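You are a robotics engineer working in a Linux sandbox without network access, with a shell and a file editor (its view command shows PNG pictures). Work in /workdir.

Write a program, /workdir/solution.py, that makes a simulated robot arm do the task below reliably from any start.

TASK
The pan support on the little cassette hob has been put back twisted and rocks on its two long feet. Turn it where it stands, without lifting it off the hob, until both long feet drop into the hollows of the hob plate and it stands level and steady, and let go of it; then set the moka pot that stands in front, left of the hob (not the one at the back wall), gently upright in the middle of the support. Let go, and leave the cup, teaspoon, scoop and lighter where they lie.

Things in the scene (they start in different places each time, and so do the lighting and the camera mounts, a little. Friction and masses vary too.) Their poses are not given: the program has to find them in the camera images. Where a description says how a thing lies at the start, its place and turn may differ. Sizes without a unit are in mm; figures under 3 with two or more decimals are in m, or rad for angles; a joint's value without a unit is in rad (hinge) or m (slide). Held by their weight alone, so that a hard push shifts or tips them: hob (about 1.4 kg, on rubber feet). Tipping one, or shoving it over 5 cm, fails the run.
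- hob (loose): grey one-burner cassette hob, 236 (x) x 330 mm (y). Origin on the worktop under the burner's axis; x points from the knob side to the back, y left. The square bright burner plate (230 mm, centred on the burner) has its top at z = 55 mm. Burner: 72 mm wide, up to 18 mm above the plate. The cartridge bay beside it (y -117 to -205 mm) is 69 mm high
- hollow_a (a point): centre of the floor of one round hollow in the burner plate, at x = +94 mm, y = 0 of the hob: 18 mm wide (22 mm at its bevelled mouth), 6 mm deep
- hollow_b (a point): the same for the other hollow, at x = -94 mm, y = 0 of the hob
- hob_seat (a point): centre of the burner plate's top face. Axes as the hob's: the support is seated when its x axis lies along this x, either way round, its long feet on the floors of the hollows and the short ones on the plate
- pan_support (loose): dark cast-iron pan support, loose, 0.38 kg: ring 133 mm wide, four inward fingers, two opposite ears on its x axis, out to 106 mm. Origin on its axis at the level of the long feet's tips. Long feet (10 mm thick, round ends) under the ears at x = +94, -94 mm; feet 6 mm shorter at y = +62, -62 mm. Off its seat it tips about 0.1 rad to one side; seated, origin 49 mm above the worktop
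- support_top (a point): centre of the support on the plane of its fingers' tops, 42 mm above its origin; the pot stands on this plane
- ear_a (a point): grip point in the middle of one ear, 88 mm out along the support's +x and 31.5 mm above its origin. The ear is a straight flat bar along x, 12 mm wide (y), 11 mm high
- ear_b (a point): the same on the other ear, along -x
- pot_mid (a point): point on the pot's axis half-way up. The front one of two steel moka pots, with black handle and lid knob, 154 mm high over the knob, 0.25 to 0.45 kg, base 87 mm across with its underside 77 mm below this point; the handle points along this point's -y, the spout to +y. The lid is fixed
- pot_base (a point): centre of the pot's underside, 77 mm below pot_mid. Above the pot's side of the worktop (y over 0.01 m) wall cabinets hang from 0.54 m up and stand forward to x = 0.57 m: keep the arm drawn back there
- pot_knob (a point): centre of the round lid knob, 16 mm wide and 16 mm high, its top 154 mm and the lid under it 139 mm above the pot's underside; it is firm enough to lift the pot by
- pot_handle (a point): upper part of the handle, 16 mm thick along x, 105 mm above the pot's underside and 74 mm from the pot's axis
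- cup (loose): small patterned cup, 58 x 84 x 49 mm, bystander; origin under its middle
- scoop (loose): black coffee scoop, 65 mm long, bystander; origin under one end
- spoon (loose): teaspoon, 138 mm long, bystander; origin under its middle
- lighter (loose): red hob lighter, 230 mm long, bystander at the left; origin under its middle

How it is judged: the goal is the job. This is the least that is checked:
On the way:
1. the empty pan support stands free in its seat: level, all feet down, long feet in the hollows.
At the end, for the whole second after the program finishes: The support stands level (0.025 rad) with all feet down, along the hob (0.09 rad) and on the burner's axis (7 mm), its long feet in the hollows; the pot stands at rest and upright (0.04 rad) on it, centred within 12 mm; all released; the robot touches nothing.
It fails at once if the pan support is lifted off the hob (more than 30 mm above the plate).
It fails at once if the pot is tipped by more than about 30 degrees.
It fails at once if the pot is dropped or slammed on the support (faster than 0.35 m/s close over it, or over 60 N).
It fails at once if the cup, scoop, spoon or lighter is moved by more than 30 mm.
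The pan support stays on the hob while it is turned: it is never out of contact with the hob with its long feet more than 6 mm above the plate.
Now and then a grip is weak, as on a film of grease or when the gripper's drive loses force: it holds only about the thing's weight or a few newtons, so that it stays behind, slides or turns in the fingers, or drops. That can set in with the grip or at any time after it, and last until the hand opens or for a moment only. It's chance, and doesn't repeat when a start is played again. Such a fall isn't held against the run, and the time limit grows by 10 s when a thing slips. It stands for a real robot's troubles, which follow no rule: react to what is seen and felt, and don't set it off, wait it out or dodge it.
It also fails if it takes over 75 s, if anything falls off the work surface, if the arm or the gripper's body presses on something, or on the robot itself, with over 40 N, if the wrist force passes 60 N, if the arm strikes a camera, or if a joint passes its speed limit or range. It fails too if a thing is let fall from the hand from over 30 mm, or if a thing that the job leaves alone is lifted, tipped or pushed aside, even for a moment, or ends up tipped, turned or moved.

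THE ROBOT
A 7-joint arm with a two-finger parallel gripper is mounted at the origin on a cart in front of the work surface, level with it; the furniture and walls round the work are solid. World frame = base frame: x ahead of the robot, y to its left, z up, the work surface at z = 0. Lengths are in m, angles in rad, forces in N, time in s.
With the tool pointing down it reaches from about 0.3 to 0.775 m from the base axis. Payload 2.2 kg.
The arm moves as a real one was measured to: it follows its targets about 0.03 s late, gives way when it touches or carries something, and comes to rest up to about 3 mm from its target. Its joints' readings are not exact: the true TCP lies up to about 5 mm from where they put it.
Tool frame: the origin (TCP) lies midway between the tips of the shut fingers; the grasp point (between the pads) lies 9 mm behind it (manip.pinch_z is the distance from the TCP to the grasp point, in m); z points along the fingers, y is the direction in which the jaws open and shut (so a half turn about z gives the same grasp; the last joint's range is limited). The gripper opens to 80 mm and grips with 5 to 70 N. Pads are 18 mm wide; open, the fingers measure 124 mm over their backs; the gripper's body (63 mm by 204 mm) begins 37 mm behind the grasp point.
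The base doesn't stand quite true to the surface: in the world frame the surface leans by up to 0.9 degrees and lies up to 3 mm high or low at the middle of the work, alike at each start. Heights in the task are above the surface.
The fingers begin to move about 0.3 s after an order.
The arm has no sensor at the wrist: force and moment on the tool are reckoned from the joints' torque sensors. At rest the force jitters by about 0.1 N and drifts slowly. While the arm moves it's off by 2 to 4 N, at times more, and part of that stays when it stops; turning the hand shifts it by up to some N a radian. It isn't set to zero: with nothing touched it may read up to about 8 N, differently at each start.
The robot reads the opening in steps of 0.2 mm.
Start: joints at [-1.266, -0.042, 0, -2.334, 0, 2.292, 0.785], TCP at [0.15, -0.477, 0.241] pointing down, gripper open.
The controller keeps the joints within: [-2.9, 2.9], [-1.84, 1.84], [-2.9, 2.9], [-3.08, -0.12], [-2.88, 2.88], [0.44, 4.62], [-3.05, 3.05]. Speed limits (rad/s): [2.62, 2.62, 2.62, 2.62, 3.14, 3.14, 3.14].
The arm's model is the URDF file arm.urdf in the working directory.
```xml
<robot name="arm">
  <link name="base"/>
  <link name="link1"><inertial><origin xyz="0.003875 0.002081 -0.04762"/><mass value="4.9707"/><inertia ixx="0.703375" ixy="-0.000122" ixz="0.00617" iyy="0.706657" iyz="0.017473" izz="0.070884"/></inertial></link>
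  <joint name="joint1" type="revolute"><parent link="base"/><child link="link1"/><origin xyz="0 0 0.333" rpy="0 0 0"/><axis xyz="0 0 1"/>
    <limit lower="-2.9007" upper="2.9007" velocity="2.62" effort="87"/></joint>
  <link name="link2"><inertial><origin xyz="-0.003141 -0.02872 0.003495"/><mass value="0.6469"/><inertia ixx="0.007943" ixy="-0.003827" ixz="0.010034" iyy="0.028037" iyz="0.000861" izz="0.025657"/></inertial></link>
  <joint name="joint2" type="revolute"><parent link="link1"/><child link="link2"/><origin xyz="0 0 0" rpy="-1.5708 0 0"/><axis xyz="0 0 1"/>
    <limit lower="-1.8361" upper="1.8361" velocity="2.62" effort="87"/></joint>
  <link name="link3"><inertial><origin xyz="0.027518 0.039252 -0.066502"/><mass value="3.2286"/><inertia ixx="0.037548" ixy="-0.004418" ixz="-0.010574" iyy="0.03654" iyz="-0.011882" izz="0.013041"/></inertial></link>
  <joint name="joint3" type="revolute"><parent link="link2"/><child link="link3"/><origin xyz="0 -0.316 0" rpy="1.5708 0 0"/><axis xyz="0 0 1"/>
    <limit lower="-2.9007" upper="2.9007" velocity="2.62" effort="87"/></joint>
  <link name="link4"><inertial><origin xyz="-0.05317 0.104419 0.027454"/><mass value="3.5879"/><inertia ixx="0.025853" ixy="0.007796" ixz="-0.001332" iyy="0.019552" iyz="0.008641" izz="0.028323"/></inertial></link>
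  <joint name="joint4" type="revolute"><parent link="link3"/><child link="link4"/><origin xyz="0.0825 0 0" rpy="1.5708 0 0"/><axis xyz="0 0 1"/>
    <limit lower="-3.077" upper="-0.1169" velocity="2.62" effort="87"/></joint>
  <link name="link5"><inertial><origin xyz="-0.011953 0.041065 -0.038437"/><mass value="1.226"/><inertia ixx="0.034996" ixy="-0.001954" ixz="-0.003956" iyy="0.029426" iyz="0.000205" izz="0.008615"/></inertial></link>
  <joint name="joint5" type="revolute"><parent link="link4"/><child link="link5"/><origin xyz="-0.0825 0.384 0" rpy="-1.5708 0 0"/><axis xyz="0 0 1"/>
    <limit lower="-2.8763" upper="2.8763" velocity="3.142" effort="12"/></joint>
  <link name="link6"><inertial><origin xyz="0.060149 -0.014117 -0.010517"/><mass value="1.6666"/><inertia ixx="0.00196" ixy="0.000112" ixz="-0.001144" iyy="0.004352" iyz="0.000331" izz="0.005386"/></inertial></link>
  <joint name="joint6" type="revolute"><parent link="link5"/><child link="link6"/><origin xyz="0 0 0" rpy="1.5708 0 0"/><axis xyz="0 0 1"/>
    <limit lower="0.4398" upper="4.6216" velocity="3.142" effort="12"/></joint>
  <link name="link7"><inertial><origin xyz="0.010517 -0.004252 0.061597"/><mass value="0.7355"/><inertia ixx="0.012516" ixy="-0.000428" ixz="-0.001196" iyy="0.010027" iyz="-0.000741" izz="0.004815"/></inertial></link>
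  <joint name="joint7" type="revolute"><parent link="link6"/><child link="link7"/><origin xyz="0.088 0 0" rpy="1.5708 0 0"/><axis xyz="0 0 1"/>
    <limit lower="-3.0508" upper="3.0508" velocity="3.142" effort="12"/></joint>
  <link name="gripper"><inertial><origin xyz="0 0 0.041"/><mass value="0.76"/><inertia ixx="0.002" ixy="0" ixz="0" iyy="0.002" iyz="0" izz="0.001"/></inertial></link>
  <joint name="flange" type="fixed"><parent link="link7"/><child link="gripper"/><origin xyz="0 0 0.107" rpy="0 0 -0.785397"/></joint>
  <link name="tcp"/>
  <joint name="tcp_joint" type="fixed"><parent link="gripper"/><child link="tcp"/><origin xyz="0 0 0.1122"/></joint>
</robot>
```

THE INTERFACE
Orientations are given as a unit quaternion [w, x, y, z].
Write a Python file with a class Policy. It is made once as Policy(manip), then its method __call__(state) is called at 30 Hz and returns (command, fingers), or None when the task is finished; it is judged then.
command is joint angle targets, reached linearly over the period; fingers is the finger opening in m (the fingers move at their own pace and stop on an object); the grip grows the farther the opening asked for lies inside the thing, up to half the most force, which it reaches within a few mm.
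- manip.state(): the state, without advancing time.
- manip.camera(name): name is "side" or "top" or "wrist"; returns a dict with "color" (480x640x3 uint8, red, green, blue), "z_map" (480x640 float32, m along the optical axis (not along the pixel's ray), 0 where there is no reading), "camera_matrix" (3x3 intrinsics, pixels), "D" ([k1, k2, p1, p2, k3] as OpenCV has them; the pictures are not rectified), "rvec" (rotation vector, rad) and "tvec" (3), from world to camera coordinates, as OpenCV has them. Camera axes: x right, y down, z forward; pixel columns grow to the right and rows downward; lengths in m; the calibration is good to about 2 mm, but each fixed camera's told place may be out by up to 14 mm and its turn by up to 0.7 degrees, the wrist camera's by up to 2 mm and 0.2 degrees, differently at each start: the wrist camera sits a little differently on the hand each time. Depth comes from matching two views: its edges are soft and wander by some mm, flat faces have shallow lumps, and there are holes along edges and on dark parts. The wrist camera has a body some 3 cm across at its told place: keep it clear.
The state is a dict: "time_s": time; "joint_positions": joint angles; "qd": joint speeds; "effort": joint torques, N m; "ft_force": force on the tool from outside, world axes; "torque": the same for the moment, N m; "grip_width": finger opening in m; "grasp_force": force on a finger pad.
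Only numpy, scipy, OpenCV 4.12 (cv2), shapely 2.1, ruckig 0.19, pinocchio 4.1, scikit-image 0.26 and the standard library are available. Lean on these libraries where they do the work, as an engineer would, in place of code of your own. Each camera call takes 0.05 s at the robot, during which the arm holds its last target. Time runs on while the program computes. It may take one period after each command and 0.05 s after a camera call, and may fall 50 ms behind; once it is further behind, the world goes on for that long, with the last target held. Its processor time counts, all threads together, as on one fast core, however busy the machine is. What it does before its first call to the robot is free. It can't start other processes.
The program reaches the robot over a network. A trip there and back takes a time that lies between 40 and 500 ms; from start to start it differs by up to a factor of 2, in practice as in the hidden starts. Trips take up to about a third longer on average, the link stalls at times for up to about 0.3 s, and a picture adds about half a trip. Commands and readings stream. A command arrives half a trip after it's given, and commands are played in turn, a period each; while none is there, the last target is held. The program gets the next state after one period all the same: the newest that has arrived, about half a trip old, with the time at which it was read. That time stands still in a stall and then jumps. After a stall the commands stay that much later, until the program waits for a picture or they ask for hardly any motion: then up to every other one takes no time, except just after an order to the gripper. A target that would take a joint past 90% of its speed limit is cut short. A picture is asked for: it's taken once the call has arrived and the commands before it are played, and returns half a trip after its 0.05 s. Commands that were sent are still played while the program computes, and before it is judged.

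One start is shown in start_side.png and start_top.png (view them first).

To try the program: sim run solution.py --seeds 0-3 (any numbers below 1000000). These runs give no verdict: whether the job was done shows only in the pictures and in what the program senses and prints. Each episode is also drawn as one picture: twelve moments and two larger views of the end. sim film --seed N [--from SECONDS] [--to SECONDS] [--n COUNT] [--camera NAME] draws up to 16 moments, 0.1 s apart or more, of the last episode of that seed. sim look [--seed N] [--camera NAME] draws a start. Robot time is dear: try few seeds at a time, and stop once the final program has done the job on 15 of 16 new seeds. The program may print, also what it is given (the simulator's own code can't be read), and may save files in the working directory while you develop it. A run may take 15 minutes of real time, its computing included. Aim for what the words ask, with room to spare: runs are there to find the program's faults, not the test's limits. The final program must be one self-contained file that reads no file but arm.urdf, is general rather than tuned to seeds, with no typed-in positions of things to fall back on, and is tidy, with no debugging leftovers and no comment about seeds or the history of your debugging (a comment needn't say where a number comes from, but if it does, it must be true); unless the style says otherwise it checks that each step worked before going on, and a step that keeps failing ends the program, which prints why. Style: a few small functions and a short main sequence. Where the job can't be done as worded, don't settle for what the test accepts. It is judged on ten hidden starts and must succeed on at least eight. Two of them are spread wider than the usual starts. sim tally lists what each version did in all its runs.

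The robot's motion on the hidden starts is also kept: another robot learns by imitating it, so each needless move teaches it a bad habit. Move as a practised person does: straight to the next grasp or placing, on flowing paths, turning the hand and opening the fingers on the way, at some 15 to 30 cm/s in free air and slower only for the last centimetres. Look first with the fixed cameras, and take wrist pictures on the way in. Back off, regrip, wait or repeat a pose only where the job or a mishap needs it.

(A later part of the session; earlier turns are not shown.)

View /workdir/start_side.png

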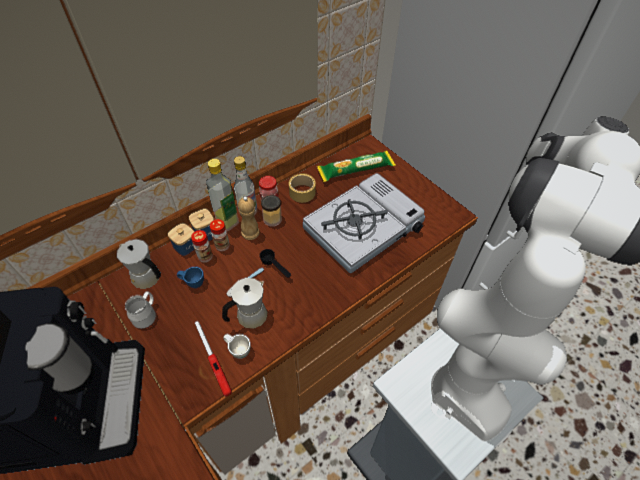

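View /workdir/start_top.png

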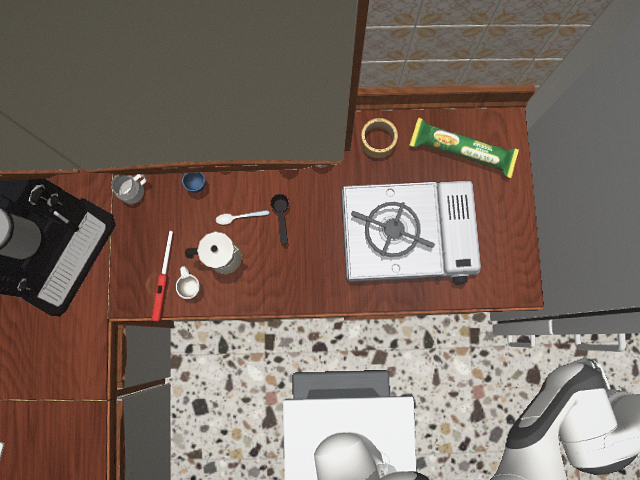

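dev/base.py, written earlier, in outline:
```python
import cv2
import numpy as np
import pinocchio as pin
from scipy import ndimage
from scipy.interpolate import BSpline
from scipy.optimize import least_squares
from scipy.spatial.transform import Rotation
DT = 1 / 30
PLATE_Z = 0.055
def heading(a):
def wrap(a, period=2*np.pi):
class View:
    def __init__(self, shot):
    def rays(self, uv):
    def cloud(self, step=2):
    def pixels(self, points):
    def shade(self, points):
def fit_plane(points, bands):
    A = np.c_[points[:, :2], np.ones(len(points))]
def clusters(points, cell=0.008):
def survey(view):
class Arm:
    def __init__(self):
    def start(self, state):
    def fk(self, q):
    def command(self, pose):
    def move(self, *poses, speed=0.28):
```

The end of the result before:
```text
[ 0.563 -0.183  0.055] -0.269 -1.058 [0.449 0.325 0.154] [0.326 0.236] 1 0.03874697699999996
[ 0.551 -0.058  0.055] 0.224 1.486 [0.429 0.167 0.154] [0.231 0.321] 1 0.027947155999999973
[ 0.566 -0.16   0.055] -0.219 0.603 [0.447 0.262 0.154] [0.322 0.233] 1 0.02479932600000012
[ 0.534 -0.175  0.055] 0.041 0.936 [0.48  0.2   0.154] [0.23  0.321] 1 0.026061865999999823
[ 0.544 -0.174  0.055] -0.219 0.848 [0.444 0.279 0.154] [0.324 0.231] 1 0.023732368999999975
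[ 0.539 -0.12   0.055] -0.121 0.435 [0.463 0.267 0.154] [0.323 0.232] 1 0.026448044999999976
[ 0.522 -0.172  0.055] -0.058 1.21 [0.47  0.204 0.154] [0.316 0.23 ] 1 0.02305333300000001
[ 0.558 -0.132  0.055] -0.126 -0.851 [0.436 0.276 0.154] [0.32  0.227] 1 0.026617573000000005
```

```bash
cd /workdir; sim run dev/p2.py --seeds 0-3; ls data pics; cat > dev/v3.py <<'E'
import pickle,numpy as np,cv2,glob
rows=[]
for f in sorted(glob.glob('data/w_*')):
    log,sh=pickle.load(open(f,'rb'))
    rows.append(np.hstack([sh[i][1]['color'][...,::-1] for i in (1,3,4,5)]))
cv2.imwrite('pics/a.png',np.vstack(rows))
E
python dev/v3.py
```

View /workdir/pics/a.png

```text
seed 0: ran (9.66 s)
  peaks (forces smoothed over 0.04 s; joint_speed as a share of its limit): {'wrist_N': 2.03, 'joint_speed': 0.33}
  printed:
    182
seed 1: ran (10.06 s)
  peaks (forces smoothed over 0.04 s; joint_speed as a share of its limit): {'wrist_N': 1.9, 'joint_speed': 0.51}
  printed:
    58
seed 2: ran (9.87 s)
  peaks (forces smoothed over 0.04 s; joint_speed as a share of its limit): {'wrist_N': 2.33, 'joint_speed': 0.31}
  printed:
    160
seed 3: ran (9.86 s)
  peaks (forces smoothed over 0.04 s; joint_speed as a share of its limit): {'wrist_N': 2.52, 'joint_speed': 0.37}
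  printed:
    174
seed 0 drawn, picture: /workdir/pics/film_12_0.png
seed 1 drawn, picture: /workdir/pics/film_12_1.png
seed 2 drawn, picture: /workdir/pics/film_12_2.png
seed 3 drawn, picture: /workdir/pics/film_12_3.png
4 run
data:
s0.pkl
s1.pkl
s2.pkl
s3.pkl
s4.pkl
s5.pkl
s6.pkl
s7.pkl
w_160.pkl
w_174.pkl
w_182.pkl
w_58.pkl

pics:
a.png
b.png
film_12_0.png
film_12_1.png
film_12_2.png
film_12_3.png
```

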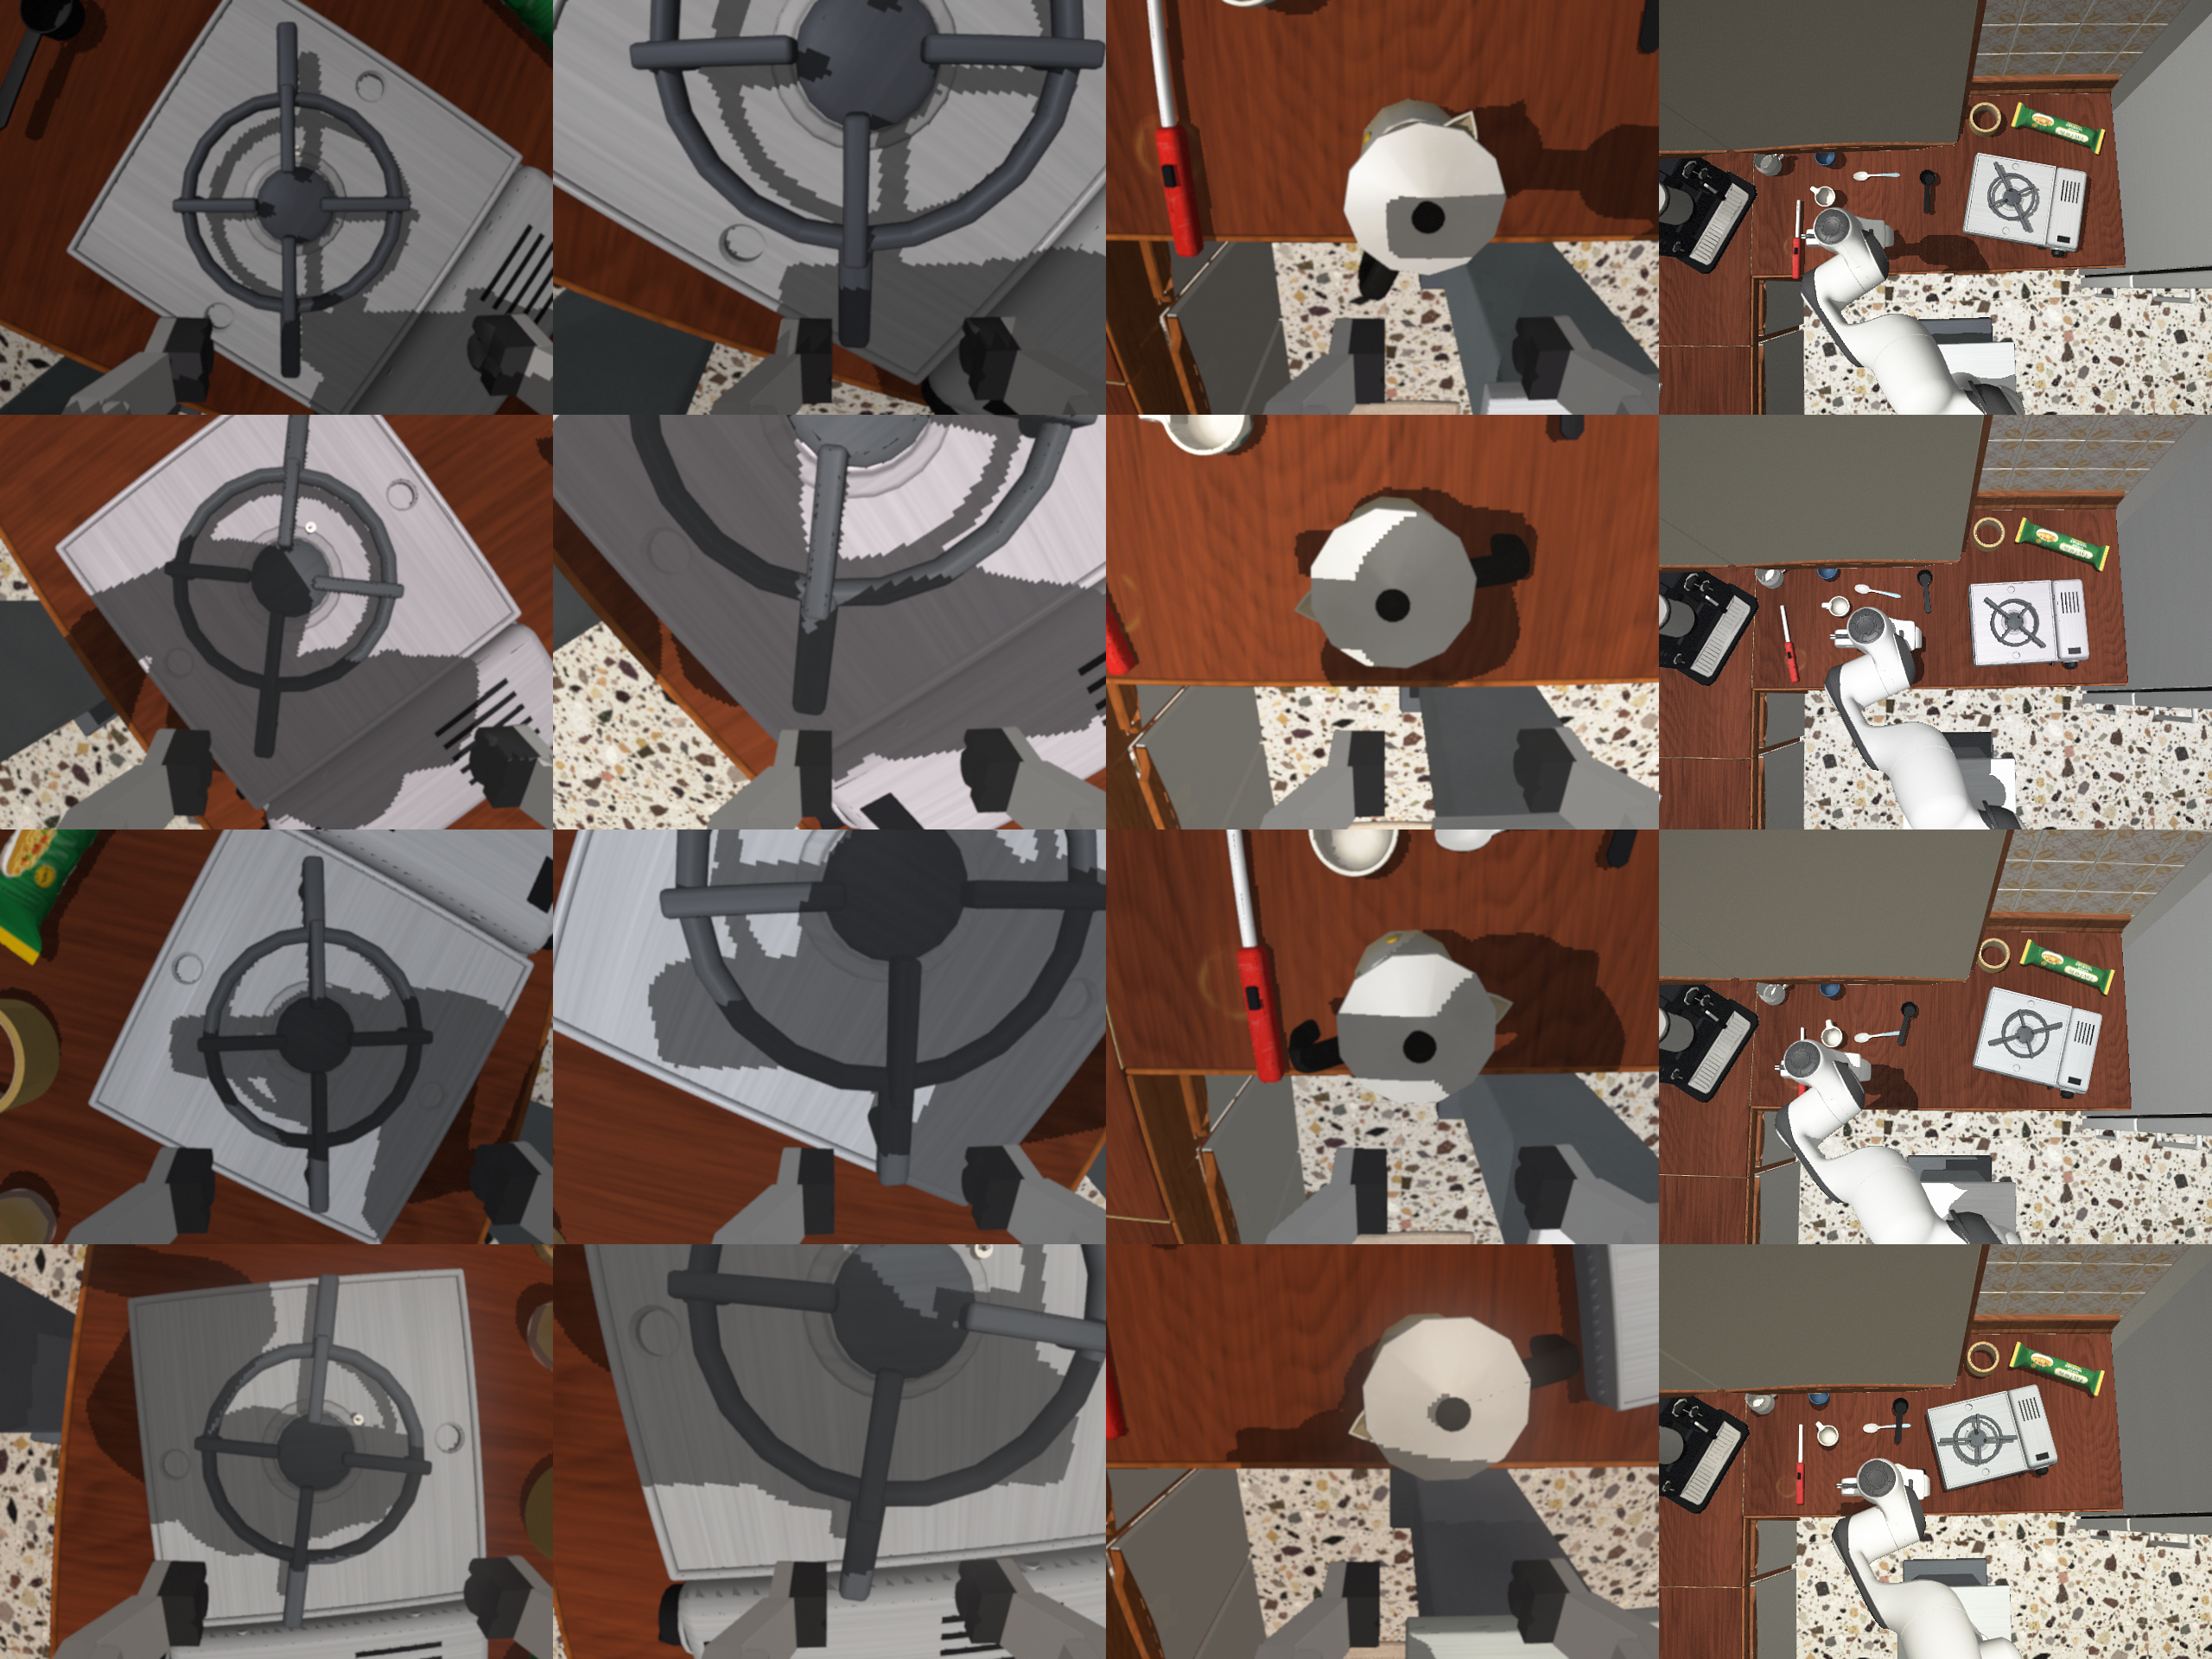

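```bash
cd /workdir; cat > dev/v4.py <<'E'
import sys,pickle,glob;sys.path.insert(0,'dev')
from base import *
np.set_printoptions(precision=2,suppress=True,linewidth=160)
rows=[];A=Arm()
for f in sorted(glob.glob('data/w_*')):
    log,sh=pickle.load(open(f,'rb'));row=[]
    for i,(a,b) in ((1,(.04,.11)),(3,(.04,.11)),(4,(.11,.165))):
        V=View(sh[i][1]);v,u=np.mgrid[:480,:640];P=V.eye+V.rays(np.c_[u.ravel(),v.ravel()])*V.depth.reshape(-1,1);z=P[:,2].reshape(480,640)
        if i<4: print(f,fit_plane(P[abs(P[:,2]-.055)<.012],(.005,.002,.002))*1000, np.median(P[abs(P[:,2]-.055)<.012,2]))
        else: print('table',fit_plane(P[abs(P[:,2])<.012],(.005,.002,.002))*1000,np.median(P[abs(P[:,2])<.012,2]))
        o=cv2.applyColorMap((np.clip((z-a)/(b-a),0,1)*255).astype('u1'),cv2.COLORMAP_TURBO);o[V.depth==0]=0;row.append(o)
    rows.append(np.hstack(row))
    print('eye shift',(View(sh[1][1]).eye-View(sh[2][1]).eye)*1000)
cv2.imwrite('pics/a.png',np.vstack(rows))
for st,p,q,fi in log[::4]:
    print('%.2f'%st['time_s'],p[:3]*1000,(A.fk(st['joint_positions']).translation-p[:3])*1000,(st['joint_positions']-q)*1000,st['ft_force'],st['grip_width'])
E
python dev/v4.py
```

View /workdir/pics/a.png

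```text
data/w_160.pkl [ 5.56 -8.75 53.33] 0.05789898342473426
data/w_160.pkl [ 4.02 -9.35 54.44] 0.058101787648892345
table [  3.47 -14.57  -0.47] -0.0029488645207610964
eye shift [0.08 0.15 0.03]
data/w_174.pkl [ 4.41 -6.56 56.17] 0.05963071245282961
data/w_174.pkl [ 1.97 -8.41 56.83] 0.059588277602351344
table [  2.32 -10.59   0.22] -0.0009680128095156948
eye shift [0.13 0.21 0.02]
data/w_182.pkl [ 4.74 -8.8  55.11] 0.0592944298040676
data/w_182.pkl [ 6.17 -5.14 54.71] 0.05895036448325339
table [ 2.55 -9.79 -0.06] -0.0023089121833431148
eye shift [ 0.11  0.41 -0.02]
data/w_58.pkl [ 5.05 -6.81 53.22] 0.056550898692291296
data/w_58.pkl [ 3.52 -8.99 54.53] 0.057651861697683465
table [  2.35 -12.59  -2.15] -0.004178125096315932
eye shift [0.09 0.26 0.02]
0.00 [ 149.83 -476.22  240.51] [0. 0. 0.] [-0.01  0.91  0.    1.58  0.04 -2.59 -0.04] [-0.25 -2.97 -0.75] 0.080442
0.23 [ 151.53 -474.64  240.34] [-1.73 -1.52  0.1 ] [-4.22  4.01 -0.01  5.96  0.01 -5.27  8.21] [-0.3  -3.23 -0.55] 0.080442
0.38 [ 159.42 -467.29  239.55] [-8.49 -7.88 -0.07] [-21.59  17.98   0.46  23.66  -0.42 -14.95  36.07] [-0.83 -2.79 -1.27] 0.080442
0.51 [ 175.42 -452.39  237.96] [-15.99 -16.47   0.37] [-43.32  35.22   1.84  46.97  -3.17 -28.31  69.37] [-0.93 -2.95  0.02] 0.080196
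0.64 [ 196.15 -433.08  235.89] [-19.08 -19.91   1.38] [-54.64  37.48   4.1   52.58 -10.63 -34.43  92.11] [ 0.96 -1.61 -0.56] 0.07995000000000001
0.78 [ 217.33 -413.35  233.78] [-18.54 -18.81   1.53] [-54.91  30.04   5.7   43.46 -19.62 -31.04 100.52] [ 0.94  0.08 -1.71] 0.07995000000000001
0.91 [ 238.51 -393.62  231.67] [-18.79 -18.56   1.31] [-57.18  24.28   6.42  35.48 -24.12 -26.88 102.91] [1.82 1.6  0.17] 0.07995000000000001
1.04 [ 259.7  -373.89  229.55] [-19.07 -18.78   1.29] [-59.27  18.96   6.72  28.92 -28.8  -23.66 104.99] [ 1.73 -0.59  0.52] 0.07995000000000001
1.18 [ 280.88 -354.16  227.44] [-18.97 -18.42   1.29] [-59.54  12.23   6.9   20.92 -33.33 -19.69 108.64] [2.31 2.82 0.08] 0.07995000000000001
1.31 [ 302.06 -334.44  225.33] [-19.23 -18.33   1.24] [-60.28   5.44   6.98  12.73 -37.31 -15.24 111.43] [1.49 3.5  1.2 ] 0.07995000000000001
1.44 [ 323.24 -314.71  223.22] [-19.38 -18.23   1.21] [-60.24  -1.39   6.95   4.49 -40.4  -10.42 114.03] [ 1.43  2.46 -0.62] 0.07995000000000001
1.57 [ 344.42 -294.98  221.11] [-20.21 -17.81   2.16] [-60.31 -12.79   6.93  -6.21 -42.36  -6.15 121.7 ] [ 2.27  4.75 -0.37] 0.07995000000000001
1.71 [ 365.6  -275.25  219.  ] [-22.8  -18.57   2.37] [-63.49 -24.     6.73 -19.12 -45.77   0.19 124.52] [ 0.54  3.69 -0.1 ] 0.07995000000000001
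1.84 [ 386.78 -255.52  216.88] [-22.3  -18.14   1.74] [-59.81 -29.09   6.7  -28.69 -43.96  10.04 125.7 ] [-1.07  5.09 -0.87] 0.07995000000000001
1.97 [ 407.96 -235.8   214.77] [-23.37 -19.82   1.72] [-60.75 -36.35   6.66 -39.88 -43.22  22.24 132.8 ] [0.01 6.92 0.9 ] 0.07995000000000001
2.10 [ 429.14 -216.07  212.66] [-23.91 -19.82   1.68] [-58.52 -43.44   6.6  -50.33 -38.28  29.89 129.73] [-1.03  5.78 -1.12] 0.07995000000000001
2.24 [ 450.32 -196.34  210.55] [-22.6  -18.55   1.64] [-52.27 -47.12   6.55 -57.14 -30.41  36.58 118.65] [-0.96  6.5   0.36] 0.07995000000000001
2.38 [ 471.5  -176.61  208.44] [-22.77 -18.61   1.46] [-49.78 -52.26   6.55 -66.62 -23.3   44.89 113.88] [-2.25  7.35 -0.33] 0.07995000000000001
2.51 [ 492.68 -156.88  206.33] [-22.92 -18.66   1.43] [-47.49 -57.57   6.52 -76.25 -15.75  52.78 108.57] [-4.61  7.25 -0.76] 0.07995000000000001
2.64 [ 513.86 -137.15  204.21] [-23.03 -18.69   1.39] [-45.52 -62.75   6.54 -86.23  -8.25  60.7  103.18] [-3.92  6.71  0.46] 0.07995000000000001
2.77 [ 534.14 -118.26  202.19] [-23.56 -19.12   1.31] [-44.85 -68.81   6.55 -97.88  -1.15  69.33 100.13] [-4.99  6.27  0.09] 0.07995000000000001
2.91 [ 548.68 -104.73  200.74] [-15.79 -11.78   0.53] [-29.68 -50.34   6.47 -75.13   6.02  54.99  62.88] [-5.67  6.2   0.2 ] 0.07995000000000001
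3.04 [555.05 -98.79 200.11] [-5.79 -3.51 -0.79] [-12.49 -20.44   6.11 -34.57   4.54  30.1   28.73] [-3.78  7.03  0.88] 0.07995000000000001
3.17 [556.13 -97.79 200.  ] [ 0.04  0.36 -1.16] [-3.91 -1.36  5.37 -6.35  1.25 11.01  7.51] [-4.43  6.65  0.52] 0.07995000000000001
3.48 [556.13 -97.79 200.  ] [ 0.38 -0.25 -0.73] [-3.34  0.35  3.48 -2.24  0.93  6.23  1.58] [-5.45  6.3   0.65] 0.07995000000000001
3.61 [556.13 -97.79 200.  ] [ 0.41 -0.22 -0.69] [-3.31  0.32  3.51 -2.19  0.95  6.24  1.56] [-5.46  6.32  0.63] 0.07995000000000001
3.75 [556.13 -97.79 200.  ] [ 0.4  -0.24 -0.71] [-3.33  0.34  3.48 -2.21  0.95  6.25  1.56] [-5.28  6.28  0.4 ] 0.07995000000000001
3.88 [556.13 -97.79 200.  ] [ 0.38 -0.23 -0.71] [-3.31  0.32  3.49 -2.23  0.93  6.21  1.59] [-5.38  6.57  0.48] 0.07995000000000001
4.17 [556.28 -98.9  198.01] [0.24 0.89 1.28] [-3.74 -2.01  3.5  -0.02  6.84 -2.11 -0.9 ] [-5.63  6.41  0.38] 0.07995000000000001
4.30 [ 557.11 -104.8   187.47] [-0.79  5.9  11.23] [ -5.75 -14.35   3.39  11.04  33.45 -44.55 -15.24] [-6.02  7.03  1.21] 0.07995000000000001
4.43 [ 558.76 -116.5   166.54] [-1.6  10.71 23.1 ] [ -7.88 -32.2    2.95  22.11  70.36 -91.99 -38.55] [-6.27  5.55  0.45] 0.077736
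4.57 [ 560.76 -130.75  141.05] [-2.1  13.1  25.76] [  -4.42  -41.97    2.35   20.88   99.76 -106.07  -64.94] [-4.79  6.72 -0.14] 0.065928
4.70 [ 562.16 -140.75  123.18] [-1.49  9.28 15.65] [  0.26 -29.6    1.6    9.18  84.14 -65.38 -61.22] [-6.17  6.65 -1.06] 0.052644
4.83 [ 562.74 -144.89  115.78] [-0.62  3.98  3.53] [  2.35  -7.65  -0.46   1.78  39.96 -18.8  -30.43] [-4.92  7.3  -0.34] 0.041574
4.97 [ 562.81 -145.32  115.  ] [ 0.2   0.51 -1.11] [ 1.23  2.43 -0.8   0.32  5.37  2.01 -3.86] [-5.12  5.91 -0.71] 0.040098
5.10 [ 562.81 -145.32  115.  ] [ 0.21 -0.02 -0.97] [ 0.7   2.26 -0.8   0.32  2.08  2.52 -1.42] [-5.13  6.36 -0.13] 0.040098
5.23 [ 562.81 -145.32  115.  ] [ 0.2   0.01 -0.99] [ 0.72  2.27 -0.79  0.29  2.09  2.51 -1.43] [-5.15  6.4   0.4 ] 0.040098
5.37 [ 562.81 -145.32  115.  ] [ 0.22  0.   -0.97] [ 0.73  2.26 -0.8   0.32  2.07  2.53 -1.41] [-5.12  6.43  0.57] 0.040098
5.64 [ 562.81 -145.32  115.14] [ 0.22 -0.01 -1.11] [ 0.72  2.54 -0.8   0.32  2.06  2.8  -1.41] [-5.18  6.33  0.38] 0.040098
5.76 [ 562.72 -145.14  119.94] [ 0.29 -0.19 -5.92] [ 0.44 12.49 -0.78  0.66  2.06 12.38 -2.64] [-5.33  6.35  0.42] 0.040098
5.90 [ 560.94 -141.54  136.84] [  2.88  -3.99 -19.75] [ -4.8   46.32  -0.8    8.81   2.08  41.91 -26.73] [-5.95  6.84 -1.13] 0.040098
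6.04 [ 553.65 -126.7   159.99] [  9.63 -17.39 -26.02] [ -25.34   80.02   -0.35   40.2     2.05   44.83 -102.63] [-4.44  5.4  -1.83] 0.040098
6.17 [ 542.14 -103.27  177.88] [ 14.52 -26.42 -16.44] [ -42.59   77.81    1.58   63.31    2.08   17.73 -157.84] [-5.31  5.46 -0.32] 0.040098
6.30 [529.6  -77.75 189.92] [ 14.98 -26.05 -10.06] [ -45.5    66.15    2.53   62.33    2.12    5.29 -178.39] [-5.46  8.54 -0.64] 0.040098
6.44 [516.7  -51.5  198.52] [ 14.   -24.91  -8.73] [ -46.7    59.12    2.64   53.28    2.09    6.78 -173.81] [-3.13  8.31 -0.69] 0.040098
6.58 [503.63 -24.92 204.87] [ 14.4  -26.22  -6.77] [ -52.15   54.93    2.78   51.01    2.14    4.43 -180.62] [-1.29  8.24 -1.43] 0.040098
6.71 [490.48   1.84 209.64] [ 14.09 -25.4   -4.77] [ -53.91   47.85    3.09   45.74    2.19    2.22 -183.28] [-3.05  7.88  0.05] 0.040098
6.84 [477.28  28.7  213.22] [ 13.91 -25.68  -4.18] [ -57.58   43.37    3.27   40.18    2.25    2.97 -187.16] [-0.86  8.33 -1.97] 0.040098
6.97 [464.06  55.61 215.86] [ 13.92 -25.88  -3.4 ] [ -60.96   38.39    3.44   35.17    2.37    2.81 -190.77] [ 1.17  7.39 -0.06] 0.040098
7.10 [450.81  82.56 217.75] [ 14.56 -27.37  -2.73] [ -67.06   34.35    3.59   31.41    2.52    2.41 -206.26] [-0.64  5.58 -0.62] 0.040098
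7.23 [437.56 109.53 219.01] [ 14.43 -27.46  -2.21] [ -69.76   28.13    3.71   25.1     2.73    2.46 -209.09] [ 1.09  5.34 -0.56] 0.040098
7.37 [424.64 135.82 219.72] [ 14.04 -26.78  -1.71] [ -70.15   21.3     3.79   18.5     2.99    2.31 -205.94] [1.53 4.13 0.67] 0.040098
7.50 [414.83 155.78 219.96] [ 10.6  -20.03  -1.21] [ -54.61   12.48    3.82   10.07    3.14    2.05 -156.55] [ 0.8   5.85 -0.28] 0.040098
7.64 [410.13 165.35 220.  ] [ 3.97 -6.97 -1.01] [-22.22   5.53   3.87   3.07   3.16   1.95 -65.  ] [ 3.1   4.53 -0.6 ] 0.040098
7.77 [409.1  167.43 220.  ] [ 0.82 -0.61 -1.05] [ -6.24   3.93   3.84   1.25   3.15   1.92 -14.8 ] [3.12 4.53 0.72] 0.040098
7.90 [409.1  167.43 220.  ] [ 0.45  0.19 -1.08] [-3.95  3.91  3.54  1.17  3.15  1.91 -2.31] [3.39 3.49 0.27] 0.040098
8.03 [409.1  167.43 220.  ] [ 0.53 -0.01 -1.07] [-3.97  3.9   3.03  1.18  3.17  1.88 -2.31] [3.62 3.18 0.47] 0.040098
8.18 [409.1  167.43 220.  ] [ 0.53 -0.01 -1.09] [-3.98  3.92  3.05  1.16  3.17  1.92 -2.32] [3.56 3.38 0.66] 0.040098
8.30 [409.1  167.43 220.  ] [ 0.53 -0.02 -1.09] [-3.96  3.92  3.01  1.16  3.15  1.91 -2.32] [3.58 3.24 0.58] 0.040098
```

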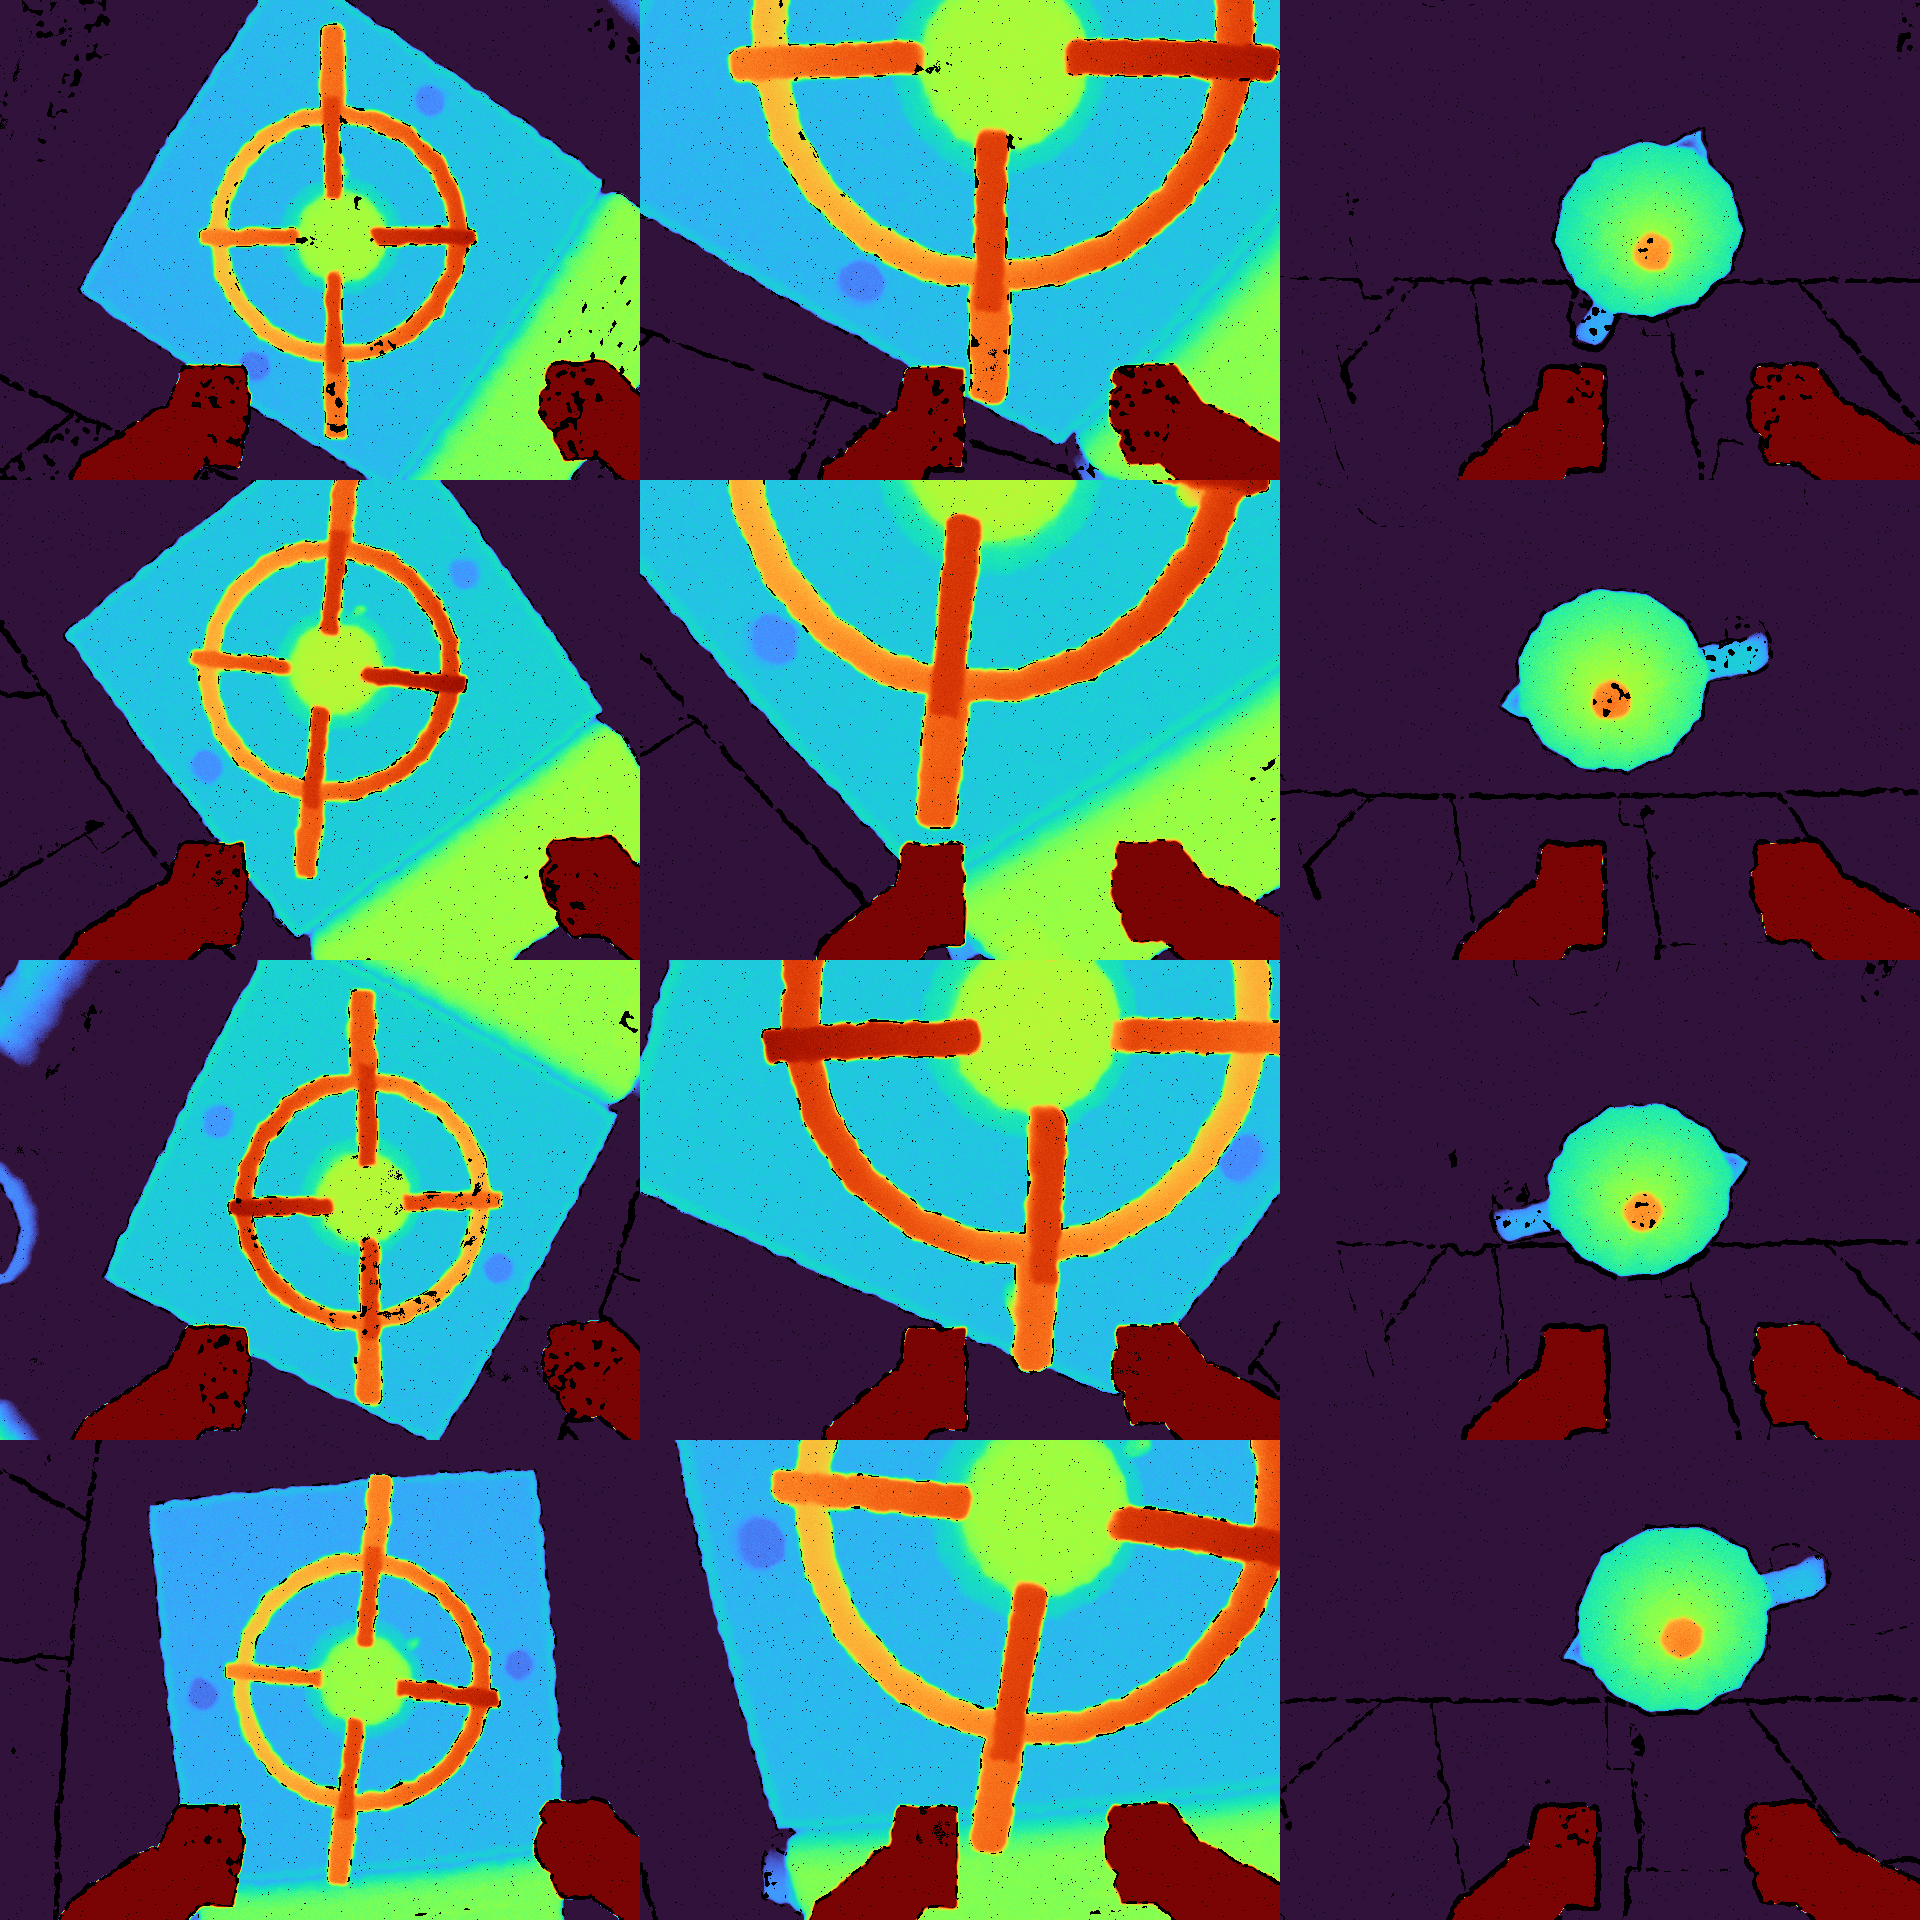

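```bash
cd /workdir; cat > dev/v5.py <<'E'
import sys,pickle,glob;sys.path.insert(0,'dev')
from base import *
np.set_printoptions(precision=1,suppress=True,linewidth=200)
log,sh=pickle.load(open('data/w_58.pkl','rb'))
P,_=View(sh[5][1]).cloud(1);z0=np.median(P[(abs(P[:,2])<.03)&(P[:,0]>.4),2]);t=sh[5][2];a=np.arctan2(t[1],t[0])
L=(P-t[:3]-[0,0,z0])@Rotation.from_euler('z',a).as_matrix()
print('y',np.arange(14,-12,-2))
for x in np.arange(.08,-.22,-.02):
    print('%5.2f'%x,[int(1000*max(L[(abs(L[:,0]-x)<.01)&(abs(L[:,1]-y)<.01),2],default=0)) for y in np.arange(.14,-.12,-.02)])
for f in sorted(glob.glob('data/w_*')):
  log,sh=pickle.load(open(f,'rb'))
  P,_=View(sh[4][1]).cloud(1);P=P[(P[:,2]>.08)&(P[:,2]<.17)];top=np.percentile(P[:,2],99);c=np.median(P[P[:,2]>top-.004],0);r=np.linalg.norm(P[:,:2]-c[:2],axis=1)
  print(c*1000,np.array([np.median(P[abs(r-k)<.001,2]-c[2]) for k in np.r_[.001:.016:.002,.02:.1:.008]])*1000+154)
  for i in (1,3):
    P,_=View(sh[i][1]).cloud(1);pl=fit_plane(P[abs(P[:,2]-.055)<.012],(.005,.002,.002));P[:,2]-=P[:,:2]@pl[:2]+pl[2]
    S=P[(P[:,2]>.025)&(P[:,2]<.055)]
    def loc(x): return (S-x[:3])@Rotation.from_euler('ZYX',x[3:]).as_matrix()
    def res(x):
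        l=loc(x);r=np.hypot(l[:,0],l[:,1]);d=np.stack([r-.062,l[:,0],l[:,1]]);k=abs(d).argmin(0)
        return np.r_[d[k,np.arange(len(k))],l[:,2]-np.where((k>0)&(r<.069),.042,.037)]
    x=least_squares(res,np.r_[sh[3][2][:2]+.088*heading(sh[3][2][3])[:2],0,sh[1][2][3],0,0],loss='soft_l1',f_scale=.003).x;print(x*1000)
    l=loc(x)*1000;r=np.hypot(l[:,0],l[:,1])
    if i==1:
      print(' xbar',np.array([np.median(l[(abs(abs(l[:,0])-k)<1)&(abs(l[:,1])<2),2]) for k in range(18,112,4)]))
      print(' ybar',np.array([np.median(l[(abs(abs(l[:,1])-k)<1)&(abs(l[:,0])<2),2]) for k in range(18,78,4)]))
      print(' ring',np.array([np.median(l[(abs(r-k)<.5)&(abs(l[:,:2]).min(1)>12),2]) for k in range(55,70)]))
E
python -W ignore dev/v5.py
```

View /workdir/pics/film_12_1.png

```text
y [ 14  12  10   8   6   4   2   0  -2  -4  -6  -8 -10]
 0.08 [-148, -42, -24, -56, -19, 0, 0, -3, -203, -194, -212, -210, -215]
 0.06 [0, 0, 85, 75, 69, 0, 0, 126, -77, -89, -190, -215, -214]
 0.04 [-176, 0, 128, 133, 184, 209, 266, 267, 229, -79, -115, -182, -207]
 0.02 [-213, -174, 133, 144, 254, 293, 296, 295, 293, 154, -29, 0, -150]
-0.00 [-199, -178, -176, 132, 257, 301, 300, 298, 299, 240, 145, 0, -181]
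-0.02 [0, 0, 0, 0, 173, 300, 302, 301, 297, 238, 148, 116, -175]
-0.04 [0, 245, 251, 243, 239, 295, 302, 302, 295, 250, 148, 103, -212]
-0.06 [0, 264, 263, 263, 266, 263, 293, 291, 281, 255, 145, -128, -215]
-0.08 [236, 273, 274, 271, 270, 267, 280, 280, 272, 254, -203, -214, -217]
-0.10 [247, 287, 285, 273, 270, 267, 268, 270, 269, 254, -1014, -221, -216]
-0.12 [0, 304, 306, 295, 265, 264, 263, 262, 262, 240, -1009, -1027, -699]
-0.14 [0, 315, 326, 322, 247, 249, 243, 243, 239, -1019, -1032, -1037, -1035]
-0.16 [-82, 314, 348, 351, 0, -282, 0, 0, -1021, -1040, -1039, -1033, -1029]
-0.18 [-153, 313, 366, 376, 386, 390, -1015, -1013, -1028, -1030, -1032, -1023, -1019]
-0.20 [-1018, -1022, 379, 391, 405, 420, 420, 416, 408, -1032, -1022, -1012, -1018]
[434.  261.  149.1] [155.  154.6 153.9 150.2 141.1 140.4 139.9 139.5 138.3 136.4 134.5 125.8 126.6 126.6 122.5 101.4 101.1 157.6]
[ 554.7 -154.3   -2.5  392.3   -2.7  -85.2]
 xbar [36.5 43.8 43.9 44.1 44.  43.9 43.9 43.9 44.  44.2 44.  43.9 43.7 39.7 39.  39.  39.  38.8 39.1 38.9 38.9 39.  35.5 30.7]
 ybar [37.  44.  43.9 43.9 44.  44.  44.  44.1 43.8 44.  43.9 44.  43.2 35.3  nan]
 ring [ nan  nan 35.1 35.4 36.4 37.2 37.4 37.4 36.8 35.5 33.4 30.7 27.6 25.5 25. ]
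[ 555.9 -154.3   -1.8  396.8   -9.   -89.7]
[480.  216.1 151. ] [155.2 154.5 154.1 149.4 141.  140.3 139.8 139.3 138.1 136.3 134.3 126.2 126.9 128.  125.8 106.2  97.2 150.5]
[ 529.7 -155.9   -2.5  869.    -1.4  -86. ]
 xbar [40.  44.1 43.8 43.8 44.  43.9 44.  44.2 44.  43.8 43.9 43.9 43.6 39.4 38.9 38.9 39.  38.9 39.2 38.9 39.1 38.9 33.8  nan]
 ybar [37.6 44.  44.  43.9 44.1 44.2 43.9 43.8 44.  44.  44.  44.1 42.4 34.7  nan]
 ring [ nan 34.9 34.8 35.4 36.5 37.2 37.4 37.4 36.9 35.7 33.5 30.6 27.4 25.  26. ]
[ 531.  -155.1   -3.3  876.1   19.7  -91.3]
[436.9 327.2 149.4] [154.9 154.6 153.7 150.  141.1 140.4 140.  139.5 138.3 136.5 134.5 127.  126.  126.4 122.1  95.7  92.7   nan]
[  561.3  -170.2    -2.5 -1300.     -0.8    88.1]
 xbar [39.7 43.9 44.1 43.9 43.8 43.8 44.1 44.1 44.  43.8 43.7 43.8 43.1 39.1 39.  39.  39.  38.9 38.8 39.1 39.  38.7 34.6 29.5]
 ybar [40.5 43.9 44.1 43.8 44.  44.  44.  43.8 43.7 44.  44.1 43.9 42.8 37.3  nan]
 ring [ nan 31.2 34.5 35.3 36.5 37.2 37.4 37.2 36.6 35.2 32.9 30.1 26.9 27.8 26.9]
[  562.3  -171.     -2.1 -1303.9    -6.1    93.4]
[439.8 156.6 150. ] [154.8 154.6 154.  150.6 140.7 140.1 139.6 139.1 137.9 136.  134.1 126.1 127.1 127.6 125.3  98.7  98.5  84.5]
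[ 555.6  -70.    -2.3 1602.7   -1.3  -87.2]
 xbar [40.1 44.  44.  44.1 43.9 44.  44.1 43.9 44.  44.1 44.2 44.  43.7 39.7 39.2 38.9 38.9 38.9 38.9 39.  39.1 38.9 36.6 31. ]
 ybar [37.9 43.8 43.9 44.  43.8 43.8 43.8 44.1 44.  44.2 44.1 44.  43.4 35.2 25. ]
 ring [ nan 35.7 35.4 35.1 35.9 36.9 37.2 37.4 37.1 36.3 34.6 32.6 29.9 27.2 25.4]
[ 555.   -69.4   -1.9 1602.2   -4.5  -85. ]
```

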